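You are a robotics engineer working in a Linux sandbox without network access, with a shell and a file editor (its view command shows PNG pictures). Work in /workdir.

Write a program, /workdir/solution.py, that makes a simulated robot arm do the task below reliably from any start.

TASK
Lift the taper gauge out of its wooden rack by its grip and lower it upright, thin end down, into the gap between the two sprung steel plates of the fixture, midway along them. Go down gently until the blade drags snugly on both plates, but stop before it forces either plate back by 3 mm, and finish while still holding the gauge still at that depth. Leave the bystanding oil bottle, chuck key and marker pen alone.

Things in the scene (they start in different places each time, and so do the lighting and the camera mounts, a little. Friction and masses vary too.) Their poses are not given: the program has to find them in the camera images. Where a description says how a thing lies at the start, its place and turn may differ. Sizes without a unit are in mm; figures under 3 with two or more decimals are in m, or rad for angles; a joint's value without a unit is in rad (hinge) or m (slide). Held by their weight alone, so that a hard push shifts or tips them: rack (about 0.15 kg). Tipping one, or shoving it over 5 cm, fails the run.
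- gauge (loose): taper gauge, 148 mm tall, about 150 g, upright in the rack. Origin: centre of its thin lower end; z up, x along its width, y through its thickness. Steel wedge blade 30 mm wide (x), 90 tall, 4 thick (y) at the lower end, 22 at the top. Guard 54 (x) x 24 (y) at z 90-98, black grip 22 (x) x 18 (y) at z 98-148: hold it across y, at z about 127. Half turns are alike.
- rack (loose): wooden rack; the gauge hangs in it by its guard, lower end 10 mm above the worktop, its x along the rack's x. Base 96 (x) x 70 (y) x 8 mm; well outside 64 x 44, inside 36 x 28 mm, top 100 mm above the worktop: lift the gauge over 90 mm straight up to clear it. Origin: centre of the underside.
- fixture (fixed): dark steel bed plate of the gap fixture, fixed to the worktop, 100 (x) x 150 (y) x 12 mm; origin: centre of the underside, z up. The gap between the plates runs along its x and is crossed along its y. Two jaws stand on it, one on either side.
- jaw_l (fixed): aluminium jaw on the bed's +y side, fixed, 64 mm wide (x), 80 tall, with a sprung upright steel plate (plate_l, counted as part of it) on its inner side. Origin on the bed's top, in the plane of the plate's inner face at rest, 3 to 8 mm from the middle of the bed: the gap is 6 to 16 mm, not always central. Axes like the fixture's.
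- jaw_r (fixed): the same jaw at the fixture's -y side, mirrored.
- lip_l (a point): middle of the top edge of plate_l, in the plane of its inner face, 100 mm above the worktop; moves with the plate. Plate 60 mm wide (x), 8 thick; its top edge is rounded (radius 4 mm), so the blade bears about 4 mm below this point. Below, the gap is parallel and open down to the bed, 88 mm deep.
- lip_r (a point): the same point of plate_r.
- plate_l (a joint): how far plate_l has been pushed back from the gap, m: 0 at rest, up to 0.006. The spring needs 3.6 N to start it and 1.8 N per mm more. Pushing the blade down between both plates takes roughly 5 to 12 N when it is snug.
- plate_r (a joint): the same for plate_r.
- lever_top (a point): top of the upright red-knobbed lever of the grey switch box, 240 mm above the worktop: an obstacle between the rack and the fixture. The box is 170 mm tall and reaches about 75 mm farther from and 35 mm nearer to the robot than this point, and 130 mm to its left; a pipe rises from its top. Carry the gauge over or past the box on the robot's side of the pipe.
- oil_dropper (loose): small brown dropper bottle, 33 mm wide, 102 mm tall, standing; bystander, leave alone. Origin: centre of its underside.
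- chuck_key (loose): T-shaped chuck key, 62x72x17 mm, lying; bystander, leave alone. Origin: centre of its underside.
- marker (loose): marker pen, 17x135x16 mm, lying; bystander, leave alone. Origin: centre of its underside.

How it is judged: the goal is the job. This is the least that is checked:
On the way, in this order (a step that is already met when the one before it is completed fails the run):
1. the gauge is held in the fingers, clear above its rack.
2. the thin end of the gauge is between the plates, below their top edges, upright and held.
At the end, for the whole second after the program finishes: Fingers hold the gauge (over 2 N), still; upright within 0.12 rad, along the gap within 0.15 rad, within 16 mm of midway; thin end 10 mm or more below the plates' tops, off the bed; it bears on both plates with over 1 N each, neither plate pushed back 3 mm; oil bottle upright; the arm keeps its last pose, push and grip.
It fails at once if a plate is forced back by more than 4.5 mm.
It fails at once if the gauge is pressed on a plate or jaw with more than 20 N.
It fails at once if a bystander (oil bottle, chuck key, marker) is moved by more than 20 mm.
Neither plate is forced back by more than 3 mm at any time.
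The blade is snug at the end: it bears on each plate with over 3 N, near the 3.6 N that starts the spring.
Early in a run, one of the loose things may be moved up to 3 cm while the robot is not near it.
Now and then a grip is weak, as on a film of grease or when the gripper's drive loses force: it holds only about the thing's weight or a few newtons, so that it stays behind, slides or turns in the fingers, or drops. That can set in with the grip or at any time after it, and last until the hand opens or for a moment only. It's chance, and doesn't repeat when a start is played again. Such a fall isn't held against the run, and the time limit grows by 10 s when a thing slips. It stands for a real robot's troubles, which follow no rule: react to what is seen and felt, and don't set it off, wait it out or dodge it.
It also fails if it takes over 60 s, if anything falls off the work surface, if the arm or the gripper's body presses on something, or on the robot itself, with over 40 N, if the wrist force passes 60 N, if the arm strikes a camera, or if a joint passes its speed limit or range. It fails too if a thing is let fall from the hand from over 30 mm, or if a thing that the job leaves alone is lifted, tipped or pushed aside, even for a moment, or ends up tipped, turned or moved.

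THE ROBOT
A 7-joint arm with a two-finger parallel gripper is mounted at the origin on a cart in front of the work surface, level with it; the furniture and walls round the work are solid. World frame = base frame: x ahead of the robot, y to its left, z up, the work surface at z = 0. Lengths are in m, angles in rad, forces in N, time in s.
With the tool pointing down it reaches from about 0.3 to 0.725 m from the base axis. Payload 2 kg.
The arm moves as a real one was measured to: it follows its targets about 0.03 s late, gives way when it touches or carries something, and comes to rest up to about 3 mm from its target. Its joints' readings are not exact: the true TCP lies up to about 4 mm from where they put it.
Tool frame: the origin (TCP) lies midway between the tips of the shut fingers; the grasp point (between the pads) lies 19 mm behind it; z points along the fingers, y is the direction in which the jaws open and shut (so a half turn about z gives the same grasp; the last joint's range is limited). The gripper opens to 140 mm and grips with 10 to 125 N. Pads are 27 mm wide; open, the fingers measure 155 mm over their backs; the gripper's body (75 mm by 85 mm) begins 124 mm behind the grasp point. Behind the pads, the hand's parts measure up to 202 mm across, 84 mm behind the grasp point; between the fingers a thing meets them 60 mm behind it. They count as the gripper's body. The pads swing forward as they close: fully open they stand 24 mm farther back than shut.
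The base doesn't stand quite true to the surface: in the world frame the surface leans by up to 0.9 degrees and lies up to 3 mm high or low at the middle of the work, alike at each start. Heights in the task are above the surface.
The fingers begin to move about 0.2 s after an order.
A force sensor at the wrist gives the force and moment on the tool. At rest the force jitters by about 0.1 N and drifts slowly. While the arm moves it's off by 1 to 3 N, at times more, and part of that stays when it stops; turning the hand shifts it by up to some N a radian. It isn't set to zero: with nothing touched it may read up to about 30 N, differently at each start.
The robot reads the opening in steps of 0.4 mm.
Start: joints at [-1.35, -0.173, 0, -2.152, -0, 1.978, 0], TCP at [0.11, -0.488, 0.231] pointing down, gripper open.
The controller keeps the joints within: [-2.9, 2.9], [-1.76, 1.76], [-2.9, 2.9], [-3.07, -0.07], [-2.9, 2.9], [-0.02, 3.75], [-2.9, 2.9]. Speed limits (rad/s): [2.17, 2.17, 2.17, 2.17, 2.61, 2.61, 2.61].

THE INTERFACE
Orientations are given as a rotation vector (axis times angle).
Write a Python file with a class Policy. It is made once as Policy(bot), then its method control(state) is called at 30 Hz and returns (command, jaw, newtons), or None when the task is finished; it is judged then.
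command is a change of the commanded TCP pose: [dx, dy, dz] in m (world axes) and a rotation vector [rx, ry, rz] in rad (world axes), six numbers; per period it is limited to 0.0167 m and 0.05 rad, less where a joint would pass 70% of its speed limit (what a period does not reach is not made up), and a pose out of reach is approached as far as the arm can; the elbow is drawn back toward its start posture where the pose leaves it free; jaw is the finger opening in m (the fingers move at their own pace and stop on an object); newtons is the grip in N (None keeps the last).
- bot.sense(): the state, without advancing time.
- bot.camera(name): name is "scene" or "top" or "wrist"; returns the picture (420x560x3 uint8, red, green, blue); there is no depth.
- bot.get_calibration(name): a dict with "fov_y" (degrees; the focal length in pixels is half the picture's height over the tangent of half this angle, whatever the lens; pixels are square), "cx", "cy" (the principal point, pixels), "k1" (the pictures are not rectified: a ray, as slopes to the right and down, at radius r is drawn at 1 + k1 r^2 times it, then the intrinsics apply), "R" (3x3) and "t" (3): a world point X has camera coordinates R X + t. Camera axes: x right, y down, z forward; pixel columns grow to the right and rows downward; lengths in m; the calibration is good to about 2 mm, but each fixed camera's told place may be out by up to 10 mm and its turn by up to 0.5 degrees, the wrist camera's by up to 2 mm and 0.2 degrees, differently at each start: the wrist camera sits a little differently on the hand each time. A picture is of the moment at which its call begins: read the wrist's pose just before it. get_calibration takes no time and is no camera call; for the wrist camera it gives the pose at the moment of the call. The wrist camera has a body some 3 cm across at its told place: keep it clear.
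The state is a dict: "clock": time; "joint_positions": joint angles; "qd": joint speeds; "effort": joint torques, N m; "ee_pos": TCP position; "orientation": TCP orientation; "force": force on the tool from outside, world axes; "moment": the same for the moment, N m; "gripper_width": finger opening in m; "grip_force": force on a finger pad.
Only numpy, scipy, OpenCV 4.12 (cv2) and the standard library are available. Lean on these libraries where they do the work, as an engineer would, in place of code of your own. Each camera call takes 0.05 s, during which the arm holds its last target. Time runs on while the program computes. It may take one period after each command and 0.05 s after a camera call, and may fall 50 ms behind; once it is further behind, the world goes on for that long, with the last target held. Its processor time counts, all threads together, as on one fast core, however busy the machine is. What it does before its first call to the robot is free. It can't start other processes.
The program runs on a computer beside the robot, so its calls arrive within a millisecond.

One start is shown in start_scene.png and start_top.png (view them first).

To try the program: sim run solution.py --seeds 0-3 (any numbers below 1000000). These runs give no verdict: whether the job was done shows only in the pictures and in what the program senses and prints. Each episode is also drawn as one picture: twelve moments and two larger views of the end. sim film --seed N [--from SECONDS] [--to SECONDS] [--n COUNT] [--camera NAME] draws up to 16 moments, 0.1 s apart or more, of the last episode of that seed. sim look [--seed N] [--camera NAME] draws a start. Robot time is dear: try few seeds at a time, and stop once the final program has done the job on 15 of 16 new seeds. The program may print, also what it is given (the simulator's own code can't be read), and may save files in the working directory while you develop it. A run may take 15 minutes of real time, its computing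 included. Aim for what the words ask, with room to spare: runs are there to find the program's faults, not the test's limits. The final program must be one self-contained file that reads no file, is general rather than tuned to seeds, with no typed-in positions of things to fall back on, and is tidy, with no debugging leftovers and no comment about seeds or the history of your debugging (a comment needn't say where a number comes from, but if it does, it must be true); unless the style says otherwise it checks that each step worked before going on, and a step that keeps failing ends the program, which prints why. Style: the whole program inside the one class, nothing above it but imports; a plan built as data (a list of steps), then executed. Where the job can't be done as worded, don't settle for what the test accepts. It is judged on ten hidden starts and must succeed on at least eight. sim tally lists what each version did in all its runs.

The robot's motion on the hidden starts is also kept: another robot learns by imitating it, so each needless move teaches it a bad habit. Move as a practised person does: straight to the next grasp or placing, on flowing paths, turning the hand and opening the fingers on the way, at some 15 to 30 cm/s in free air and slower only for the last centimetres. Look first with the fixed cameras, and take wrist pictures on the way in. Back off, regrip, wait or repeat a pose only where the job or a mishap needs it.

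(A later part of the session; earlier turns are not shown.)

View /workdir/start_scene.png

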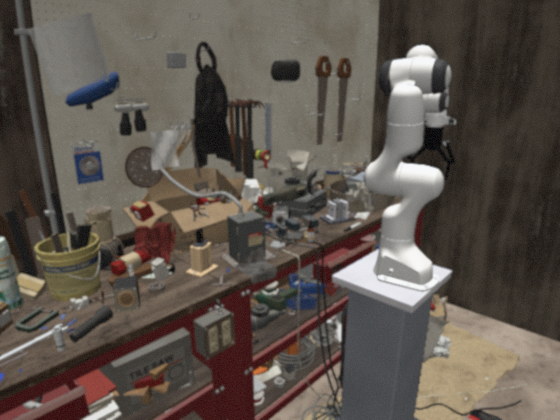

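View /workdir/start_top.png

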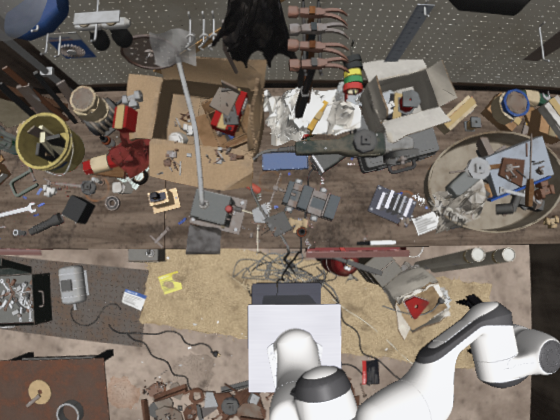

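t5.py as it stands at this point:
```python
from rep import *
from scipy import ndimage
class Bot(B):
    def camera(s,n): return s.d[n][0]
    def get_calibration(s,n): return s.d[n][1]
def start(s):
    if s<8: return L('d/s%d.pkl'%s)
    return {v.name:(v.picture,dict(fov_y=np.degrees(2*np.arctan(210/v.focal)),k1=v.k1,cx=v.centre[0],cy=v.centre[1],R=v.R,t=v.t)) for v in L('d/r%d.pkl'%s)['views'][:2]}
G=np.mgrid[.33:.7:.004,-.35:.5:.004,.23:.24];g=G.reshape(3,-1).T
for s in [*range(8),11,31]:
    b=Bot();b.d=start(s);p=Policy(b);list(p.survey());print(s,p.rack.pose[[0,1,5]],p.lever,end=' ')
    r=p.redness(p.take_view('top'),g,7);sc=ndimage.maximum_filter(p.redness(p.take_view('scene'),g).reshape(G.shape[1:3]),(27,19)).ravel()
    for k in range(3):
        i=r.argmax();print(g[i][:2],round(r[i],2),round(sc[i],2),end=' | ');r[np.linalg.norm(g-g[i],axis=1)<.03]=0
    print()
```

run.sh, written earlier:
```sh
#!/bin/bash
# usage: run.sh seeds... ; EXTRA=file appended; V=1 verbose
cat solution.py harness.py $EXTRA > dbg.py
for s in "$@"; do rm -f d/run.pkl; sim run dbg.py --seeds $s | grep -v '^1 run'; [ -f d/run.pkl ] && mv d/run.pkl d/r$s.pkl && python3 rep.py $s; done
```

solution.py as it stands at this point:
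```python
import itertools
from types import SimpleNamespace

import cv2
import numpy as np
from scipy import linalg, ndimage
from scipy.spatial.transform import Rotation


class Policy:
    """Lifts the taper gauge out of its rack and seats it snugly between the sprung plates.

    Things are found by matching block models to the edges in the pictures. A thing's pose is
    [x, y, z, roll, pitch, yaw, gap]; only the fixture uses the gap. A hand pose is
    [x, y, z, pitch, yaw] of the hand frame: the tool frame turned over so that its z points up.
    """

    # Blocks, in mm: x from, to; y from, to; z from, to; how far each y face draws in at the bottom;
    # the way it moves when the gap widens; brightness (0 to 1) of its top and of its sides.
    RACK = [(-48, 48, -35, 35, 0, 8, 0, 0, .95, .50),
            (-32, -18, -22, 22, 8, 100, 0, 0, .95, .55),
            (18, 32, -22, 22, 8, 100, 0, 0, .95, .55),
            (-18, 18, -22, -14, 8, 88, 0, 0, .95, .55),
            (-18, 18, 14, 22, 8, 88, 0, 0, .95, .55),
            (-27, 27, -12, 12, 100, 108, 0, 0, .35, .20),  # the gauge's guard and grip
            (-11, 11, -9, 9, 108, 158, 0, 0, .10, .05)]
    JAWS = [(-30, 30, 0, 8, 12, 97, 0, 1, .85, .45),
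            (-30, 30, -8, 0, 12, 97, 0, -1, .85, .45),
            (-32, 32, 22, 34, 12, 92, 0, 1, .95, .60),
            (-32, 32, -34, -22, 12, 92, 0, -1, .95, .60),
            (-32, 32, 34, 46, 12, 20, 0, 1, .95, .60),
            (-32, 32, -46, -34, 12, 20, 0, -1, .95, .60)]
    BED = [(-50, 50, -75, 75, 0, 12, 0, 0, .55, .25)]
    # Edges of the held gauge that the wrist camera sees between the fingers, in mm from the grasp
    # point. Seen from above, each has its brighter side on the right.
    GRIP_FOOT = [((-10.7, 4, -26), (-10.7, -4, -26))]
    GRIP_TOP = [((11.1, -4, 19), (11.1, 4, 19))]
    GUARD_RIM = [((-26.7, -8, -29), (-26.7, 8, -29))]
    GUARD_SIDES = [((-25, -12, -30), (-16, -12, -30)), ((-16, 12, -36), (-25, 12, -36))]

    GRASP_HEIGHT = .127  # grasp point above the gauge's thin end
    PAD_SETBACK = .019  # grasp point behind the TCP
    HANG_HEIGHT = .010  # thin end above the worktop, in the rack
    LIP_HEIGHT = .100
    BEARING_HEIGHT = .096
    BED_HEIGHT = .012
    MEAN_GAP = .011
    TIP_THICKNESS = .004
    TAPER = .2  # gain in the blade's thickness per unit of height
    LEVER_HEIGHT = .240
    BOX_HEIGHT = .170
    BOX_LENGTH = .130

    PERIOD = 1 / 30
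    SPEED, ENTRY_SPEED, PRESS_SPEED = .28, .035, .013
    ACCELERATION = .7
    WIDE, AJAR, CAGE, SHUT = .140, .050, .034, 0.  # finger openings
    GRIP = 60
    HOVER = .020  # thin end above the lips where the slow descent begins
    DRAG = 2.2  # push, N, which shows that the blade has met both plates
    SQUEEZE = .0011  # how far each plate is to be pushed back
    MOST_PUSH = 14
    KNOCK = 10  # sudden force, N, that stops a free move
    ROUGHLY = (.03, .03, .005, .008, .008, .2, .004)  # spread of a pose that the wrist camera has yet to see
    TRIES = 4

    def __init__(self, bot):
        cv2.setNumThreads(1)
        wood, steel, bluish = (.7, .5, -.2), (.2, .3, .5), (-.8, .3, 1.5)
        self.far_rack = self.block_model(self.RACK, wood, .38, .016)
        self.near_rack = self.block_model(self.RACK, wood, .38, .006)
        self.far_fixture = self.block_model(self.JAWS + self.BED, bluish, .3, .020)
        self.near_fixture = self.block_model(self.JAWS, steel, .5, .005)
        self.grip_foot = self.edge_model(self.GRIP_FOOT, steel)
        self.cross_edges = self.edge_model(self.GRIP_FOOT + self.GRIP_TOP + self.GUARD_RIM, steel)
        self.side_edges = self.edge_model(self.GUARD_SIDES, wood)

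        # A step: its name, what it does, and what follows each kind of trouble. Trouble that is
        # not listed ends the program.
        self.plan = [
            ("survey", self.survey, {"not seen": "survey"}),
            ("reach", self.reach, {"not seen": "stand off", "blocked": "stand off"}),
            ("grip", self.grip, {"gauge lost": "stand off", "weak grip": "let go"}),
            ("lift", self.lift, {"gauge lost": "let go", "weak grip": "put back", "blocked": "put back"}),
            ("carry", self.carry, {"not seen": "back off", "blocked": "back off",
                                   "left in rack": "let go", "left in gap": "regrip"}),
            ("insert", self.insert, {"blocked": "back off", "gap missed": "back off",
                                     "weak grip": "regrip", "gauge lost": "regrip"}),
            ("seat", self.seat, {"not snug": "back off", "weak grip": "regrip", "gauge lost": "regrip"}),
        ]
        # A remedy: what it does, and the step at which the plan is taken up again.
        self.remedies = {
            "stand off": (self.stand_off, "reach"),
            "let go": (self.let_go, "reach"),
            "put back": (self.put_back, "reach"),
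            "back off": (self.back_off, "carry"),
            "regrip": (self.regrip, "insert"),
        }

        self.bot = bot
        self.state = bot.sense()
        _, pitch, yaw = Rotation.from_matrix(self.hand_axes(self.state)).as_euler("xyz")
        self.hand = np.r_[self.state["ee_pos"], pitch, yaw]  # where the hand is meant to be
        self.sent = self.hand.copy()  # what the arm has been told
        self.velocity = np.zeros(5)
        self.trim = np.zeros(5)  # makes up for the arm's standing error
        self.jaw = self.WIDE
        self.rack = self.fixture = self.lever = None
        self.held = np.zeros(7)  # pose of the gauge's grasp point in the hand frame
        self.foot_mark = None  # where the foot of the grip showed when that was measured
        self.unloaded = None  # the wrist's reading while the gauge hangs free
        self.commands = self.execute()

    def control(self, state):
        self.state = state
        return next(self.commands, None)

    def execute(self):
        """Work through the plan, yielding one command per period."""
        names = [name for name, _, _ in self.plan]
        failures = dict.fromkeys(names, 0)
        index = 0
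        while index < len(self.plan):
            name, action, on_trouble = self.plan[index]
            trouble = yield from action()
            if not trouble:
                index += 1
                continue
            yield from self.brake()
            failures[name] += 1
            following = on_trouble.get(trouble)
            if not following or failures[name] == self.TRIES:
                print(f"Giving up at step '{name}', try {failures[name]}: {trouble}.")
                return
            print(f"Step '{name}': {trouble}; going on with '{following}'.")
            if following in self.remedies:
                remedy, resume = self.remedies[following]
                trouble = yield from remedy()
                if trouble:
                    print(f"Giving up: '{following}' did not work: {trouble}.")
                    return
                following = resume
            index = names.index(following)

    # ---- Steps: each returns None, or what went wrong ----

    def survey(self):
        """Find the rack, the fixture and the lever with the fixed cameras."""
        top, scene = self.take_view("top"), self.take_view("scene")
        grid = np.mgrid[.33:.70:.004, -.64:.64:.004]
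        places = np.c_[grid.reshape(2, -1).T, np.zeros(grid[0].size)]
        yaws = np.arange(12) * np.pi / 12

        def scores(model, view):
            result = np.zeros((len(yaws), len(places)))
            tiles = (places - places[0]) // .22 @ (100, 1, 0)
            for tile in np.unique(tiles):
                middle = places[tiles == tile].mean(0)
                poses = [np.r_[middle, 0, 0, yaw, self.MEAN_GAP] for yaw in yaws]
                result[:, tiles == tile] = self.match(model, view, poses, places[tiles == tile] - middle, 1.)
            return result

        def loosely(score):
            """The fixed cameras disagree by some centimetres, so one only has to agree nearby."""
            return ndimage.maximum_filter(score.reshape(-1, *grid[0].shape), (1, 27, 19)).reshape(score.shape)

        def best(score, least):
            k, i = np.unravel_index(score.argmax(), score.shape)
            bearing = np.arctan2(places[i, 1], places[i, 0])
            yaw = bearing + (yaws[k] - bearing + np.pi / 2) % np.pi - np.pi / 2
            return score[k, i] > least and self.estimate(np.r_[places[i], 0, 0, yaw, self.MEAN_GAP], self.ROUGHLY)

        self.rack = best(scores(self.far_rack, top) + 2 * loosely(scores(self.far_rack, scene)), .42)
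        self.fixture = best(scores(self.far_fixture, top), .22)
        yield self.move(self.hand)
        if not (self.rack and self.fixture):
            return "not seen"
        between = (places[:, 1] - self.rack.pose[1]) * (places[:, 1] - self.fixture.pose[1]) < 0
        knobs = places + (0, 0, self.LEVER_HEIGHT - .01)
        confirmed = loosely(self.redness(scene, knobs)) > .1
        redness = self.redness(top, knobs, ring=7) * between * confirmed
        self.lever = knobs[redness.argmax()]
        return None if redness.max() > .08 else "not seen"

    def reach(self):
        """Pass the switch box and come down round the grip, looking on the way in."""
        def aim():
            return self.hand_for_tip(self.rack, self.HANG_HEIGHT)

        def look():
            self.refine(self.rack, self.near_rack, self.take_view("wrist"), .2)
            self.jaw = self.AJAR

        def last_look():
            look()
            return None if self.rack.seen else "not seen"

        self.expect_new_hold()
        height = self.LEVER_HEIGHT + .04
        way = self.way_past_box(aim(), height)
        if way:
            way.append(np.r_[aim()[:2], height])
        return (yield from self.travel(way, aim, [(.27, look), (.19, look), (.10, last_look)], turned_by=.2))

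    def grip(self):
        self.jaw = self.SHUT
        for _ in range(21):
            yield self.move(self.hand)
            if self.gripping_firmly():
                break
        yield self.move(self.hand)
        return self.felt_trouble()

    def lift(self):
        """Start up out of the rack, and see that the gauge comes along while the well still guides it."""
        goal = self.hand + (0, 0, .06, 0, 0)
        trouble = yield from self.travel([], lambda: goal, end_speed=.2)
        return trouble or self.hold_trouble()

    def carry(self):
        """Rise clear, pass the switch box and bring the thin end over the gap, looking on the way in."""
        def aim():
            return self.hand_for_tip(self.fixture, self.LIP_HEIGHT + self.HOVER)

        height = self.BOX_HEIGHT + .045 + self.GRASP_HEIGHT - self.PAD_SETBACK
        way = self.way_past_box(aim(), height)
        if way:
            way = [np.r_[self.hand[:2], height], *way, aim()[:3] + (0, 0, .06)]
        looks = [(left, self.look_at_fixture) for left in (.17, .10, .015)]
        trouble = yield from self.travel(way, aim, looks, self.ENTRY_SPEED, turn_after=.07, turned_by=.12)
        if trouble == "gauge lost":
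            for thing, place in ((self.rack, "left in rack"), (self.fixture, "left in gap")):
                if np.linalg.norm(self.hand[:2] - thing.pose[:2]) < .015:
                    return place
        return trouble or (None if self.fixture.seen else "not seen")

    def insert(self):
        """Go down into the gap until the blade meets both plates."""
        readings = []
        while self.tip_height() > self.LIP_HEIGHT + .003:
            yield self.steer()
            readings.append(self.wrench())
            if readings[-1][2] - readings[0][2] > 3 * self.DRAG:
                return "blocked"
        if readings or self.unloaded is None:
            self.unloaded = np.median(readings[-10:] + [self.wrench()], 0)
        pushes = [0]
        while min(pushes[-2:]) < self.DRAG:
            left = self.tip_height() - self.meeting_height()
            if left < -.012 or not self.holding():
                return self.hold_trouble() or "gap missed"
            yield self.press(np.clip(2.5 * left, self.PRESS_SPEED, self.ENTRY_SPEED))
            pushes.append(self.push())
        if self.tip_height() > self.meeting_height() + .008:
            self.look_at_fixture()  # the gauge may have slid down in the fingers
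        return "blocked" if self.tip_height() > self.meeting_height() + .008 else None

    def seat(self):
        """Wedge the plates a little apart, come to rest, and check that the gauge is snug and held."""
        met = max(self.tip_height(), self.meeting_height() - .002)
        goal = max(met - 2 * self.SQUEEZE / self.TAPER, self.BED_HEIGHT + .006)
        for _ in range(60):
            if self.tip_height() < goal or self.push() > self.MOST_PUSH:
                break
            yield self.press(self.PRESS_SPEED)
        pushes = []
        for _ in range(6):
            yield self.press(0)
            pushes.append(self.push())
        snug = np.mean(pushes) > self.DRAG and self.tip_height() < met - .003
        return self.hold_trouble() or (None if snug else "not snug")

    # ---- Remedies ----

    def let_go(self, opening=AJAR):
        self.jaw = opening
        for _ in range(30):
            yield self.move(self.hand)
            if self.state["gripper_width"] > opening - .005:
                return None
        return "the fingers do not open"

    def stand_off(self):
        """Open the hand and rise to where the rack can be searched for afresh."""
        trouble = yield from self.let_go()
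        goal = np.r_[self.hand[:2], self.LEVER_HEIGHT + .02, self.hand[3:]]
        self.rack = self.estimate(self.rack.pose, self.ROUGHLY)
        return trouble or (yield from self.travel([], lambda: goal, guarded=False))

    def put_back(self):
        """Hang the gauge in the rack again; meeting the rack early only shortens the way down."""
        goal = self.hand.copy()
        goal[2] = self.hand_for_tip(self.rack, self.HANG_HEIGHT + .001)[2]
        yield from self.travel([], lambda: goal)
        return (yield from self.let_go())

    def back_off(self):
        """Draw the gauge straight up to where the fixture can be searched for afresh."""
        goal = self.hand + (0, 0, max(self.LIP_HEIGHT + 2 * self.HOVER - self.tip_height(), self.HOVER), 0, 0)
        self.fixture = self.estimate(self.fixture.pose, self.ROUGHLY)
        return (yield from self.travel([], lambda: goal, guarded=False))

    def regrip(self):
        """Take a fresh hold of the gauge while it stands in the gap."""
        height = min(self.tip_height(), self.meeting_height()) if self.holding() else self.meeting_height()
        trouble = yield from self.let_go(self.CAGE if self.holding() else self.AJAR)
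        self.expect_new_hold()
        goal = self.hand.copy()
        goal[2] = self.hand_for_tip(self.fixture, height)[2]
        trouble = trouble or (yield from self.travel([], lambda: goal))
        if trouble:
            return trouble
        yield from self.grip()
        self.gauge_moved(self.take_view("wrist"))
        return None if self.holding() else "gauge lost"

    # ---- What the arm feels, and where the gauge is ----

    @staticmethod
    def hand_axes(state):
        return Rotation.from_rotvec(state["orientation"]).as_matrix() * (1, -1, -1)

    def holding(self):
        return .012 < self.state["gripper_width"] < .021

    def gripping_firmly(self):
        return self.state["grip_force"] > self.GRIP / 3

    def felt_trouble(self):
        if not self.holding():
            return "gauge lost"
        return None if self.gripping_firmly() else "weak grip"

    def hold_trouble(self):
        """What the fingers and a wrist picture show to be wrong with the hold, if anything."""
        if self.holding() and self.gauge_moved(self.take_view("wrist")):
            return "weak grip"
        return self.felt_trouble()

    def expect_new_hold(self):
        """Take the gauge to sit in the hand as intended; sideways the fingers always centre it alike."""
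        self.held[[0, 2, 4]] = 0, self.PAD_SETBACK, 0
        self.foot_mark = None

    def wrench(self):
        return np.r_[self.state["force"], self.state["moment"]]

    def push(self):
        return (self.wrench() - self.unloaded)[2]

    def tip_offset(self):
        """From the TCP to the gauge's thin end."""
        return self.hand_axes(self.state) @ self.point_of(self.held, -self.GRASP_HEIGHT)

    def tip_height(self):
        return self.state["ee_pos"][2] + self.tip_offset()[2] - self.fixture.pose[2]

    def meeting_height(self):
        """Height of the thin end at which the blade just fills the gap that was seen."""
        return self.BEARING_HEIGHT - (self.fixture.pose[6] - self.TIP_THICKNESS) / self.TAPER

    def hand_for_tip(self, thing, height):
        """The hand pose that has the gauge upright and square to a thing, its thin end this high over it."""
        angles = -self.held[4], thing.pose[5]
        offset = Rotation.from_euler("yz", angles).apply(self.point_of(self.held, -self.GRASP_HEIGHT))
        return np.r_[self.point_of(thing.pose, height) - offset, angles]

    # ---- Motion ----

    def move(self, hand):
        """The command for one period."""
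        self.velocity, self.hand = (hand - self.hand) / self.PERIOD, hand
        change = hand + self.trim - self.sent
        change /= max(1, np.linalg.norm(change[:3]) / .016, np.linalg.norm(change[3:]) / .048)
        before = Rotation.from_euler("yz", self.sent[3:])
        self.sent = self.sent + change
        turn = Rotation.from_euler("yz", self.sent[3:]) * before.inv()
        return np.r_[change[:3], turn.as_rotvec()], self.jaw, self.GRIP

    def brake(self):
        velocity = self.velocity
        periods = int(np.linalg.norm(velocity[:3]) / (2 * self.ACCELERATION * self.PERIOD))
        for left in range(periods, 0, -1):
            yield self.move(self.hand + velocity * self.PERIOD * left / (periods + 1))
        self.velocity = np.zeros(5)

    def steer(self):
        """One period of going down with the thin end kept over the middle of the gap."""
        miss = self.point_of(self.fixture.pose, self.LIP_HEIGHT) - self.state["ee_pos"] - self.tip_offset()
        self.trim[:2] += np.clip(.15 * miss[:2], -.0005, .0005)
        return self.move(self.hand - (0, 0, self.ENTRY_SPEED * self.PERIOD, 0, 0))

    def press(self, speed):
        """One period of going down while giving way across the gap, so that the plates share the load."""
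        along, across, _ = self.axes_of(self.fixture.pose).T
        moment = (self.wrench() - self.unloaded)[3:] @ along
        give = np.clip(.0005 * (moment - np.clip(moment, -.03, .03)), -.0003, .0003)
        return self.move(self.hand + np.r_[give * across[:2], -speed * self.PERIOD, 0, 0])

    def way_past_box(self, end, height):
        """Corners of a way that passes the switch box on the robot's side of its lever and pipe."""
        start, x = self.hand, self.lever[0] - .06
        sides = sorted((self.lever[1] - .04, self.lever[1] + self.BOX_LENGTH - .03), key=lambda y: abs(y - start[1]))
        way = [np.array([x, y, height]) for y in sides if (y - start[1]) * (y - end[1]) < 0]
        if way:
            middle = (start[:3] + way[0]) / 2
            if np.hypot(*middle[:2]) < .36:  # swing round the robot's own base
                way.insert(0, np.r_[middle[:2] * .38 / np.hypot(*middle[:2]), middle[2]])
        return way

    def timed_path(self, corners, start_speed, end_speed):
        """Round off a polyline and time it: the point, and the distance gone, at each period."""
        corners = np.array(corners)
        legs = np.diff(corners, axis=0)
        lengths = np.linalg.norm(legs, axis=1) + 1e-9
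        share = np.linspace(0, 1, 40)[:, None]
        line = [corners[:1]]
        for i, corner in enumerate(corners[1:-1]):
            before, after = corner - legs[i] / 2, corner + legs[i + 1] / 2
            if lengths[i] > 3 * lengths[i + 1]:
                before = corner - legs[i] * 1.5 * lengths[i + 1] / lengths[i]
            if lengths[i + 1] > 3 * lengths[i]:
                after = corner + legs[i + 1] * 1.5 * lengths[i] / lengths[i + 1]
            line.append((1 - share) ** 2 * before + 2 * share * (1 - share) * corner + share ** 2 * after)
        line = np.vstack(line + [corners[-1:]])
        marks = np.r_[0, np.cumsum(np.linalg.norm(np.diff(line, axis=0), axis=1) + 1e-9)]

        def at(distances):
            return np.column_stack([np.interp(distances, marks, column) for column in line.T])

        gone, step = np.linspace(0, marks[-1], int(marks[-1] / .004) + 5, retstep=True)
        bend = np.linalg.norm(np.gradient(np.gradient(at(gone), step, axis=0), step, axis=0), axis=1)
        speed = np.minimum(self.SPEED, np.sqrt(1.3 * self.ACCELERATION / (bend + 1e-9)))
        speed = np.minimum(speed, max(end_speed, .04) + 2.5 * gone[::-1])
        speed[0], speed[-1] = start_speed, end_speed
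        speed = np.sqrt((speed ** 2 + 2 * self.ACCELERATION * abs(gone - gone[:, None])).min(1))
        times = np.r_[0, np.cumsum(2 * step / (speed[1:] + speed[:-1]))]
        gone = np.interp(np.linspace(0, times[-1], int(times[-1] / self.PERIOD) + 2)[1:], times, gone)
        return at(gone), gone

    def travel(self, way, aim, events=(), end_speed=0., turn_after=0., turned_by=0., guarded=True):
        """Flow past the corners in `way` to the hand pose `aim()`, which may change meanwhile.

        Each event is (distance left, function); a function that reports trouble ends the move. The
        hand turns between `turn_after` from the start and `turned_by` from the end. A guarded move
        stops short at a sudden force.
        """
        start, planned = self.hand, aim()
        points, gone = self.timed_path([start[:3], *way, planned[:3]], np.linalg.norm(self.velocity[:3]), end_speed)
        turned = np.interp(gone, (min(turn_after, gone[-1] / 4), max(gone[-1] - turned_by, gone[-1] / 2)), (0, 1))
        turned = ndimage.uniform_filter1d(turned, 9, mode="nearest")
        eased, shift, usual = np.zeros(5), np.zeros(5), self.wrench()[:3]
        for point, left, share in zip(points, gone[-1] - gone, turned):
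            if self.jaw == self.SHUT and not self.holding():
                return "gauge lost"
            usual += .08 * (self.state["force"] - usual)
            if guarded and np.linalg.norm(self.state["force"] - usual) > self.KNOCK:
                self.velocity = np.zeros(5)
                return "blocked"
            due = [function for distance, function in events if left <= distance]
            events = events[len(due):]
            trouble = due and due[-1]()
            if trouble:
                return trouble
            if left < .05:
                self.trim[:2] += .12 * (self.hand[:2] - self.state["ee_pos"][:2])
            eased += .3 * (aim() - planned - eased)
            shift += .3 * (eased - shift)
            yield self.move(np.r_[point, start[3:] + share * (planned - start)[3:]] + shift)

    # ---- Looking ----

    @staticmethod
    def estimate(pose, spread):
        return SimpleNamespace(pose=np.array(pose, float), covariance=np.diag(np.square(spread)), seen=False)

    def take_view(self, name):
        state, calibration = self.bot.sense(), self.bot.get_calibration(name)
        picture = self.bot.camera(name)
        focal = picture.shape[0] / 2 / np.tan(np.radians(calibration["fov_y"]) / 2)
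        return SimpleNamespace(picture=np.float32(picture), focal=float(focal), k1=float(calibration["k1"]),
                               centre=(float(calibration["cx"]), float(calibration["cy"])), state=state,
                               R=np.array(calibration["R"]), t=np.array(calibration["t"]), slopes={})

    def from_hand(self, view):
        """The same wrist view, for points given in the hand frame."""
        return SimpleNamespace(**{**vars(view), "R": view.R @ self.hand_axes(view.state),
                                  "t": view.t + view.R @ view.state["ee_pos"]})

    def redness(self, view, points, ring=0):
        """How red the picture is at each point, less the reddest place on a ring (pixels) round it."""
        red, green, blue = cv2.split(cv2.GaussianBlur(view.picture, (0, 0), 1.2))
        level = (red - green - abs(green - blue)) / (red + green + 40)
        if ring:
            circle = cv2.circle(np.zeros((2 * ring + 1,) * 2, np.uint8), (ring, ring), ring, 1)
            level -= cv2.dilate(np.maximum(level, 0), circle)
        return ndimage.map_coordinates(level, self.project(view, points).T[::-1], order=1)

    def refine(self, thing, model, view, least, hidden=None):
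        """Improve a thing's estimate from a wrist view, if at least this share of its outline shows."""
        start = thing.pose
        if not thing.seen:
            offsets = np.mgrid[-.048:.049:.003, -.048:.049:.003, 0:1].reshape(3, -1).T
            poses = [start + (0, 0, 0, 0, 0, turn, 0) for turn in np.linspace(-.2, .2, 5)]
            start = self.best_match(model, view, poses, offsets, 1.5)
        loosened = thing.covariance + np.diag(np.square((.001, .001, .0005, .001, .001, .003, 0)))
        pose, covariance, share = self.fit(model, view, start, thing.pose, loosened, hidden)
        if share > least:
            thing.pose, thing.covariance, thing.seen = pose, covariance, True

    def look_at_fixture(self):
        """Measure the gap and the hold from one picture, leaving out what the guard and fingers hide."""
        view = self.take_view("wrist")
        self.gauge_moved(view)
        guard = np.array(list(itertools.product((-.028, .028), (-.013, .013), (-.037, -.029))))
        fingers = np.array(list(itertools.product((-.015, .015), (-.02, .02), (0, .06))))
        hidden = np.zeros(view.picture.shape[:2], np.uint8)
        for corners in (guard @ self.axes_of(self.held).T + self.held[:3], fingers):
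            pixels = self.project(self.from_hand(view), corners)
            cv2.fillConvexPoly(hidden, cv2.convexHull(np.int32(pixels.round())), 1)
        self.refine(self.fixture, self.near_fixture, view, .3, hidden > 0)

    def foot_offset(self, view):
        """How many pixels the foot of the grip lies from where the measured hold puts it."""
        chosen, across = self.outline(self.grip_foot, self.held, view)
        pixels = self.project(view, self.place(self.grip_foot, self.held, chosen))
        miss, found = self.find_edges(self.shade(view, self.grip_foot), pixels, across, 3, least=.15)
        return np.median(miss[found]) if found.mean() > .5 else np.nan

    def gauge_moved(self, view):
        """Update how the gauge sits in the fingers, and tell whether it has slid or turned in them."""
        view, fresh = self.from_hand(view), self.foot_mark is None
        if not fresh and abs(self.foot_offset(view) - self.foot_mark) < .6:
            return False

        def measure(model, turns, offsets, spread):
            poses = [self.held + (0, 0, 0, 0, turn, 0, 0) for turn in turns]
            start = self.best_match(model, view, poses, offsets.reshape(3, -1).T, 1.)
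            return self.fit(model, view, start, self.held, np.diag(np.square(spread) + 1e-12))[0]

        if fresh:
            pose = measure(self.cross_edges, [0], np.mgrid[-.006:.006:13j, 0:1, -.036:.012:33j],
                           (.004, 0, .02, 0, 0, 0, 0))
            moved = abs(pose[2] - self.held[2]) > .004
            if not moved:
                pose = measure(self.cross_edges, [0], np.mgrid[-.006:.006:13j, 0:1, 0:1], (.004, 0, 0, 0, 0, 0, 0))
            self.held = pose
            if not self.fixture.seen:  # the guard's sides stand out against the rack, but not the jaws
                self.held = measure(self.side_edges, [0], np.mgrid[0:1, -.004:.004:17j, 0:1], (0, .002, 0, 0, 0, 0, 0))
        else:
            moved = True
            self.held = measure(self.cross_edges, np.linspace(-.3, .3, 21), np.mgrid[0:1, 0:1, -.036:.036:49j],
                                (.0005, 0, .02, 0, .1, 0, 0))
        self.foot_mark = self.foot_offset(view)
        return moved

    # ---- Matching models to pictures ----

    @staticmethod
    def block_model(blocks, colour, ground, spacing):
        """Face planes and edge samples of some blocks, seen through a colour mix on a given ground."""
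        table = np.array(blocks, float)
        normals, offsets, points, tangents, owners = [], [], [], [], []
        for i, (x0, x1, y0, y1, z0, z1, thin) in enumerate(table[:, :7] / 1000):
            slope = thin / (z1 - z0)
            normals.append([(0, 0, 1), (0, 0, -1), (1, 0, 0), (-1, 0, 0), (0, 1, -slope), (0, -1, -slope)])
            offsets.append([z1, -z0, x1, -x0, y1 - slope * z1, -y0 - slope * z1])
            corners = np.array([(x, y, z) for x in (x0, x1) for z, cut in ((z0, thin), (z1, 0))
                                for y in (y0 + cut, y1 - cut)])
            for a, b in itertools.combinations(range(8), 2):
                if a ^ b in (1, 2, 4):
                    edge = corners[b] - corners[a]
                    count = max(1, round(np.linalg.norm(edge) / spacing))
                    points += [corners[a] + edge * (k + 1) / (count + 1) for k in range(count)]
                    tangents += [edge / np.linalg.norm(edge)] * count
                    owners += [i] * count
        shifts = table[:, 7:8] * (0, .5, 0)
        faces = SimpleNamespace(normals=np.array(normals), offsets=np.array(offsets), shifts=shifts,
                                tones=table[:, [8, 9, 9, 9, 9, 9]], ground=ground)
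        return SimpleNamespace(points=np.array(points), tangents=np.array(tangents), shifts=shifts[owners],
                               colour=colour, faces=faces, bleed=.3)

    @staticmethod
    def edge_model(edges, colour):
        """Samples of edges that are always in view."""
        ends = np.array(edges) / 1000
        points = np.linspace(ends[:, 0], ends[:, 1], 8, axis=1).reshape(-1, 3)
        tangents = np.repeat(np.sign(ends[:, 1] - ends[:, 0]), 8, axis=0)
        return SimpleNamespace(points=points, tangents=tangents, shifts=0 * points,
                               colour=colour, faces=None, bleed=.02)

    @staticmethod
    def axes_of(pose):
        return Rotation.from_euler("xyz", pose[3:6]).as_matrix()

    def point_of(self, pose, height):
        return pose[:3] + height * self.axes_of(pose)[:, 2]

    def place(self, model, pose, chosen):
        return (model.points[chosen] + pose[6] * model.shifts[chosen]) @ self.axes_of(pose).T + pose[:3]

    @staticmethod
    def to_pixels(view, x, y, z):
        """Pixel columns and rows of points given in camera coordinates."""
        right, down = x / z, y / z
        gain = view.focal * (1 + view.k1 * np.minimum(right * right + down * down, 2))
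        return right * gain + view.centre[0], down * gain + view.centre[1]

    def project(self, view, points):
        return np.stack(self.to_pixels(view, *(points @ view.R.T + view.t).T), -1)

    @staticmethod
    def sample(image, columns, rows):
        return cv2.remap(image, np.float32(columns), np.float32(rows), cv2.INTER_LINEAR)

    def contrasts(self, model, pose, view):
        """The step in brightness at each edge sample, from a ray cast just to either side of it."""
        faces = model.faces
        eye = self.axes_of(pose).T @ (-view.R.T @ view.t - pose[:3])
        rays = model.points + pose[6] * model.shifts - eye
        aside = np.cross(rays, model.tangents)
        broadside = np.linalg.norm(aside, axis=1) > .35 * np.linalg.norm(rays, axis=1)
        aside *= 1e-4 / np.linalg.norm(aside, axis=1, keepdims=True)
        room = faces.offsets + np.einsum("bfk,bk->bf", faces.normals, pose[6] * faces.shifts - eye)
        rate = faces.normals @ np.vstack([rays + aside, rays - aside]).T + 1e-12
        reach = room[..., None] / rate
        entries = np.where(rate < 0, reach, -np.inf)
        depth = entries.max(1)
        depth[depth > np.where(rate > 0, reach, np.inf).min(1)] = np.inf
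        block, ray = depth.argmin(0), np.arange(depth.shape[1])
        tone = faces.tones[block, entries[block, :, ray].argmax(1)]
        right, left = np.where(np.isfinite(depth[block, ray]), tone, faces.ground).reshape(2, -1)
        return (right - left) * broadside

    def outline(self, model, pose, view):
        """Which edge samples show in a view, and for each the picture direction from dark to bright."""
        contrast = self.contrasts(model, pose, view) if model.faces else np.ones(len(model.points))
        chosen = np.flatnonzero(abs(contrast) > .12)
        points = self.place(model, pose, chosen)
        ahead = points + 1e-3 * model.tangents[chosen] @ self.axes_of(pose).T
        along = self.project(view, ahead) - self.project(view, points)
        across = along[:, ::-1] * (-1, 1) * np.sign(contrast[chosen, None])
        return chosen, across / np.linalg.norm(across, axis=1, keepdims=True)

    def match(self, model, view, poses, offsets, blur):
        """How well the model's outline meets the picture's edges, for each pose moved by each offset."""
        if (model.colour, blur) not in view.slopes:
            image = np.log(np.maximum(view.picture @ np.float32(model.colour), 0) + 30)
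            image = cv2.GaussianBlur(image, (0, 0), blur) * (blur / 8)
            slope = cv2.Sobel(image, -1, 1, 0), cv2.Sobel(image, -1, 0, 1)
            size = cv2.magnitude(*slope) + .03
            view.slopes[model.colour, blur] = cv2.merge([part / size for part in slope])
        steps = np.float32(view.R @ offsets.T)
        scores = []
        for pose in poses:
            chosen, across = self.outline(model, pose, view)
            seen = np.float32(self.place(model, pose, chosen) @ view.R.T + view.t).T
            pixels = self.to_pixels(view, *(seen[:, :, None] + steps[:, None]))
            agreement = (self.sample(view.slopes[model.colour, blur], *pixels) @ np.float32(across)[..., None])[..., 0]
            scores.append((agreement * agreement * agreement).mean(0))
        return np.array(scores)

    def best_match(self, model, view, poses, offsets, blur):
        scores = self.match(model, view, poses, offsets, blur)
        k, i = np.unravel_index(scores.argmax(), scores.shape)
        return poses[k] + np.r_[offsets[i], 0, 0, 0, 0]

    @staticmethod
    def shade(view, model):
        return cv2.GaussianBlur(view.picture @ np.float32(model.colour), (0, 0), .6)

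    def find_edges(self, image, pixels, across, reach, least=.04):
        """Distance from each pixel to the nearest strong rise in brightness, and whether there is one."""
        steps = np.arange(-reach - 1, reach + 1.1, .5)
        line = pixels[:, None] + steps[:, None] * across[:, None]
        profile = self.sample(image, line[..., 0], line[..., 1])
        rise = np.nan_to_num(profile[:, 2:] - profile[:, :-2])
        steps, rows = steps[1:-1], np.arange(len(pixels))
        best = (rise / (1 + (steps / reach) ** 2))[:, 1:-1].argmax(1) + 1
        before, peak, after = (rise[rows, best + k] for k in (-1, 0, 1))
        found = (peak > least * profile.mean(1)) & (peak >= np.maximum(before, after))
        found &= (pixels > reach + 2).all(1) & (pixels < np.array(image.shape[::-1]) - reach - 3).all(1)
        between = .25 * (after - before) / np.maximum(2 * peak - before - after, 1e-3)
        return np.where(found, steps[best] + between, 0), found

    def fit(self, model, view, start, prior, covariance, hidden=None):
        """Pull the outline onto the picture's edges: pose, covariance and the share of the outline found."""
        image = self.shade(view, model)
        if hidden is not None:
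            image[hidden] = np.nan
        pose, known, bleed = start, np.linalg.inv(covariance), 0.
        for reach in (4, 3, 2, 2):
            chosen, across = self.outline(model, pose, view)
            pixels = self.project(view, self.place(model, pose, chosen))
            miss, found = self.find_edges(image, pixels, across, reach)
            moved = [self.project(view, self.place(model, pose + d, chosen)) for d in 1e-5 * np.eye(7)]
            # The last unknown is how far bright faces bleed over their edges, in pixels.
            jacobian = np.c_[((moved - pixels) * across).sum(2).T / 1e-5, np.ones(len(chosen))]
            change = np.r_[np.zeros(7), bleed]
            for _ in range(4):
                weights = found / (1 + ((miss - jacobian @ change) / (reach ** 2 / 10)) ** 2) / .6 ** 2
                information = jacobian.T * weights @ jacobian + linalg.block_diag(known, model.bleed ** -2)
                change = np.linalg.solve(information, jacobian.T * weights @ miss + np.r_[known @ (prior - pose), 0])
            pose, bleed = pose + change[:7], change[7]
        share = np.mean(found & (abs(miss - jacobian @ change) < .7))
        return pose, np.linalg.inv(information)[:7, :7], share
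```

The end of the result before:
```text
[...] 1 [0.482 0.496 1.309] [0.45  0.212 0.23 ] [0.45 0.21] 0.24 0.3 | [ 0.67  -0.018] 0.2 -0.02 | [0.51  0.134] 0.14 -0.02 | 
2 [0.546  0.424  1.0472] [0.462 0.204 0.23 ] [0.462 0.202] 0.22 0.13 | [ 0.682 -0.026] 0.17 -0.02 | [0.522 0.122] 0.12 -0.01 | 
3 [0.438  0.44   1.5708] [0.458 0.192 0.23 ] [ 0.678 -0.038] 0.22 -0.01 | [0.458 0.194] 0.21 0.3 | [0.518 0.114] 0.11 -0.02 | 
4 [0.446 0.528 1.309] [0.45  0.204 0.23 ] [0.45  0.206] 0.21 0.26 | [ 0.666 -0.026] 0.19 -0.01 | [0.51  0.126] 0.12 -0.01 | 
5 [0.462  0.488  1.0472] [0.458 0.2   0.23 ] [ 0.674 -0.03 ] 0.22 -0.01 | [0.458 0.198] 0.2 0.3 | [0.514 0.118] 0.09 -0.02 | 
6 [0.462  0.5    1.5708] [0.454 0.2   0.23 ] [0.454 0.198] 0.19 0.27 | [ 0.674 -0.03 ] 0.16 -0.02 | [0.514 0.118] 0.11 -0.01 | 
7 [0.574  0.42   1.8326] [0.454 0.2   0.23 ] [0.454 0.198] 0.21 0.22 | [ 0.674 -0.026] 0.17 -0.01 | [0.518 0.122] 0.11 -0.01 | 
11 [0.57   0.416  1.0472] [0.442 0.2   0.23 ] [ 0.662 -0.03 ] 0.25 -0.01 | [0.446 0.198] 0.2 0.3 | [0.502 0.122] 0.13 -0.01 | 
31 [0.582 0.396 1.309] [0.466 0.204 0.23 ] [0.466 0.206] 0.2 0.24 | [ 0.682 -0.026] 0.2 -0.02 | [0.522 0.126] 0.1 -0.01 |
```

```bash
cd /workdir; sed -i 's/knobs)) > .1$/knobs)) > .05/; s/(1, 27, 19)/(1, 35, 23)/' solution.py; python3 t5.py | cut -c1-120; ./run.sh 1 2; V=1 ./run.sh 11 31
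```

```text
0 [0.546  0.436  1.5708] [0.462 0.2   0.23 ] [0.462 0.202] 0.22 0.23 | [ 0.682 -0.03 ] 0.2 -0.01 | [0.522 0.122] 0.12 -0
1 [0.482 0.496 1.309] [0.45  0.212 0.23 ] [0.45 0.21] 0.24 0.3 | [ 0.67  -0.018] 0.2 -0.02 | [0.51  0.134] 0.14 -0.02 | 
2 [0.546  0.424  1.0472] [0.462 0.204 0.23 ] [0.462 0.202] 0.22 0.13 | [ 0.682 -0.026] 0.17 -0.02 | [0.522 0.122] 0.12 -
3 [0.438  0.44   1.5708] [0.458 0.192 0.23 ] [ 0.678 -0.038] 0.22 -0.01 | [0.458 0.194] 0.21 0.3 | [0.518 0.114] 0.11 -0
4 [0.446 0.528 1.309] [0.45  0.204 0.23 ] [0.45  0.206] 0.21 0.26 | [ 0.666 -0.026] 0.19 -0.01 | [0.51  0.126] 0.12 -0.0
5 [0.462  0.488  1.0472] [0.458 0.2   0.23 ] [ 0.674 -0.03 ] 0.22 -0.01 | [0.458 0.198] 0.2 0.3 | [0.514 0.118] 0.09 -0.
6 [0.462  0.5    1.5708] [0.454 0.2   0.23 ] [0.454 0.198] 0.19 0.27 | [ 0.674 -0.03 ] 0.16 -0.02 | [0.514 0.118] 0.11 -
7 [0.574  0.42   1.8326] [0.454 0.2   0.23 ] [0.454 0.198] 0.21 0.22 | [ 0.674 -0.026] 0.17 -0.01 | [0.518 0.122] 0.11 -
11 [0.57   0.416  1.0472] [0.442 0.2   0.23 ] [ 0.662 -0.03 ] 0.25 -0.01 | [0.446 0.198] 0.2 0.3 | [0.502 0.122] 0.13 -0
31 [0.582 0.396 1.309] [0.466 0.204 0.23 ] [0.466 0.206] 0.2 0.24 | [ 0.682 -0.026] 0.2 -0.02 | [0.522 0.126] 0.1 -0.01 
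seed 1: ran (15.92 s, 0.78 s of it while the program computed)
  peaks (forces smoothed over 0.04 s; joint_speed as a share of its limit): {'wrist_N': 6.92, 'joint_speed': 0.6}
seed 1 drawn, picture: /workdir/pics/film_20_1.png
    13.26 STEP insert None tip 64.9 expected 68.1 gap 9.6 push 2.7 w 0.016758 g 59.3
    14.43 STEP seat None tip 54.3 expected 68.1 gap 9.6 push 6.5 w 0.016758 g 59.7
    end F [-0.3  0.4  6.6] M [ 0.06  0.13 -0.03] max Mx in insert 0.15 tilt 0.001 min grip 59.0
seed 2: ran (19.4 s, 0.72 s of it while the program computed)
  peaks (forces smoothed over 0.04 s; joint_speed as a share of its limit): {'wrist_N': 7.44, 'joint_speed': 0.62}
  printed:
    Step 'seat': weak grip; going on with 'regrip'.
    Step 'seat': weak grip; going on with 'regrip'.
seed 2 drawn, picture: /workdir/pics/film_21_2.png
    13.57 STEP insert None tip 50.5 expected 56.8 gap 11.8 push 2.8 w 0.017157 g 39.1
    14.47 STEP seat weak grip tip 45.9 expected 56.8 gap 11.8 push 6.5 w 0.017157 g 38.9
    15.50 STEP insert None tip 46.2 expected 56.8 gap 11.8 push 3.2 w 0.016758 g 59.3
    16.00 STEP seat weak grip tip 48.0 expected 56.8 gap 11.8 push 3.9 w 0.017556 g 23.5
    17.10 STEP insert None tip 48.3 expected 56.8 gap 11.8 push 3.6 w 0.016758 g 59.0
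    17.90 STEP seat None tip 42.9 expected 56.8 gap 11.8 push 8.3 w 0.016758 g 59.6
    end F [-0.2 -0.1  8.3] M [0.01 0.22 0.03] max Mx in insert 0.12 tilt 0.003 min grip 23.5
seed 11: ran (16.17 s, 0.69 s of it while the program computed)
  peaks (forces smoothed over 0.04 s; joint_speed as a share of its limit): {'wrist_N': 5.69, 'joint_speed': 0.73}
seed 11 drawn, picture: /workdir/pics/film_22_11.png
    0.82 STEP survey None (array([0.57  , 0.416 , 1.0472]), array([ 0.426 , -0.38  , -0.5236]), array([0.442, 0.2  , 0.23 ])) w 0.140049 g 0.0
    4.29   fit near_rack 2 [ 0.5873  0.4205 -0.006   0.006  -0.0061  1.0235  0.011 ] 0.38
    4.64   fit near_rack 3 [ 0.5878  0.4212 -0.0058  0.0019 -0.0078  1.0225  0.011 ] 0.31
    5.06   fit near_rack 4 [ 0.5865  0.4206 -0.0045  0.0018 -0.0083  1.0204  0.011 ] 0.12
    5.97 STEP reach None  w 0.049875 g 0.0
    6.38 STEP grip None  w 0.016758 g 58.7
    6.81   fit cross_edges 5 [-0.0026  0.      0.0187 -0.      0.      0.      0.    ] 1.00
    6.81   fit cross_edges 5 [-0.0028 -0.      0.019  -0.     -0.      0.      0.    ] 1.00
    6.81   fit side_edges 5 [-0.0028  0.0001  0.019   0.     -0.     -0.      0.    ] 0.94
    6.81 STEP lift None  w 0.016758 g 58.7
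    10.09   fit near_fixture 6 [ 0.4362 -0.3848 -0.0067  0.0017 -0.0039 -0.4791  0.0095] 0.30
    10.41   fit near_fixture 7 [ 0.4369 -0.3836 -0.0064  0.0013 -0.0038 -0.4795  0.0096] 0.11
    10.96   fit near_fixture 8 [ 0.4353 -0.3834 -0.005  -0.0002 -0.0044 -0.476   0.0091] 0.10
    11.31 STEP carry None  w 0.016359 g 62.8
    13.54 STEP insert None tip 64.7 expected 68.4 gap 9.5 push 2.9 w 0.016359 g 63.1
    14.68 STEP seat None tip 54.5 expected 68.4 gap 9.5 push 7.9 w 0.016359 g 63.6
    end F [-0.9 -0.1  7.4] M [0.05 0.14 0.04] max Mx in insert 0.91 tilt 0.003 min grip 12.5
seed 31: ran (15.74 s, 0.72 s of it while the program computed)
  peaks (forces smoothed over 0.04 s; joint_speed as a share of its limit): {'wrist_N': 6.01, 'joint_speed': 0.62}
seed 31 drawn, picture: /workdir/pics/film_23_31.png
    0.86 STEP survey None (array([0.582, 0.396, 1.309]), array([ 0.514, -0.308,  0.   ]), array([0.466, 0.204, 0.23 ])) w 0.140049 g 0.0
    4.29   fit near_rack 2 [ 0.5708  0.3912 -0.0063  0.0074  0.0004  1.2861  0.011 ] 0.55
    4.64   fit near_rack 3 [ 0.5702  0.3914 -0.0062  0.0064 -0.0013  1.2873  0.011 ] 0.42
    5.03   fit near_rack 4 [ 0.57    0.392  -0.0062  0.0055 -0.0021  1.2887  0.011 ] 0.23
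    5.97 STEP reach None  w 0.049875 g 0.0
    6.38 STEP grip None  w 0.016758 g 58.3
    6.81   fit cross_edges 5 [ 0.0002 -0.      0.0205  0.     -0.     -0.      0.    ] 0.96
    6.81   fit cross_edges 5 [ 0.0006  0.      0.019   0.      0.     -0.      0.    ] 0.83
    6.81   fit side_edges 5 [ 0.0006  0.0008  0.019   0.      0.     -0.      0.    ] 0.94
    6.81 STEP lift None  w 0.016758 g 58.4
    9.72   fit near_fixture 6 [ 0.5042 -0.3123 -0.0032 -0.0028 -0.0046 -0.028   0.0089] 0.78
    10.01   fit near_fixture 7 [ 0.5042 -0.3116 -0.0028 -0.0057 -0.005  -0.0286  0.0089] 0.64
    10.59   fit near_fixture 8 [ 0.5047 -0.3112 -0.0024 -0.0077 -0.0044 -0.0311  0.0088] 0.43
    10.94 STEP carry None  w 0.016758 g 58.4
    13.24 STEP insert None tip 65.9 expected 72.1 gap 8.8 push 2.6 w 0.016758 g 58.7
    14.24 STEP seat None tip 58.2 expected 72.1 gap 8.8 push 7.8 w 0.016758 g 59.2
    end F [-0.3  0.4  7.3] M [0.06 0.19 0.01] max Mx in insert 0.12 tilt 0.003 min grip 58.3
```

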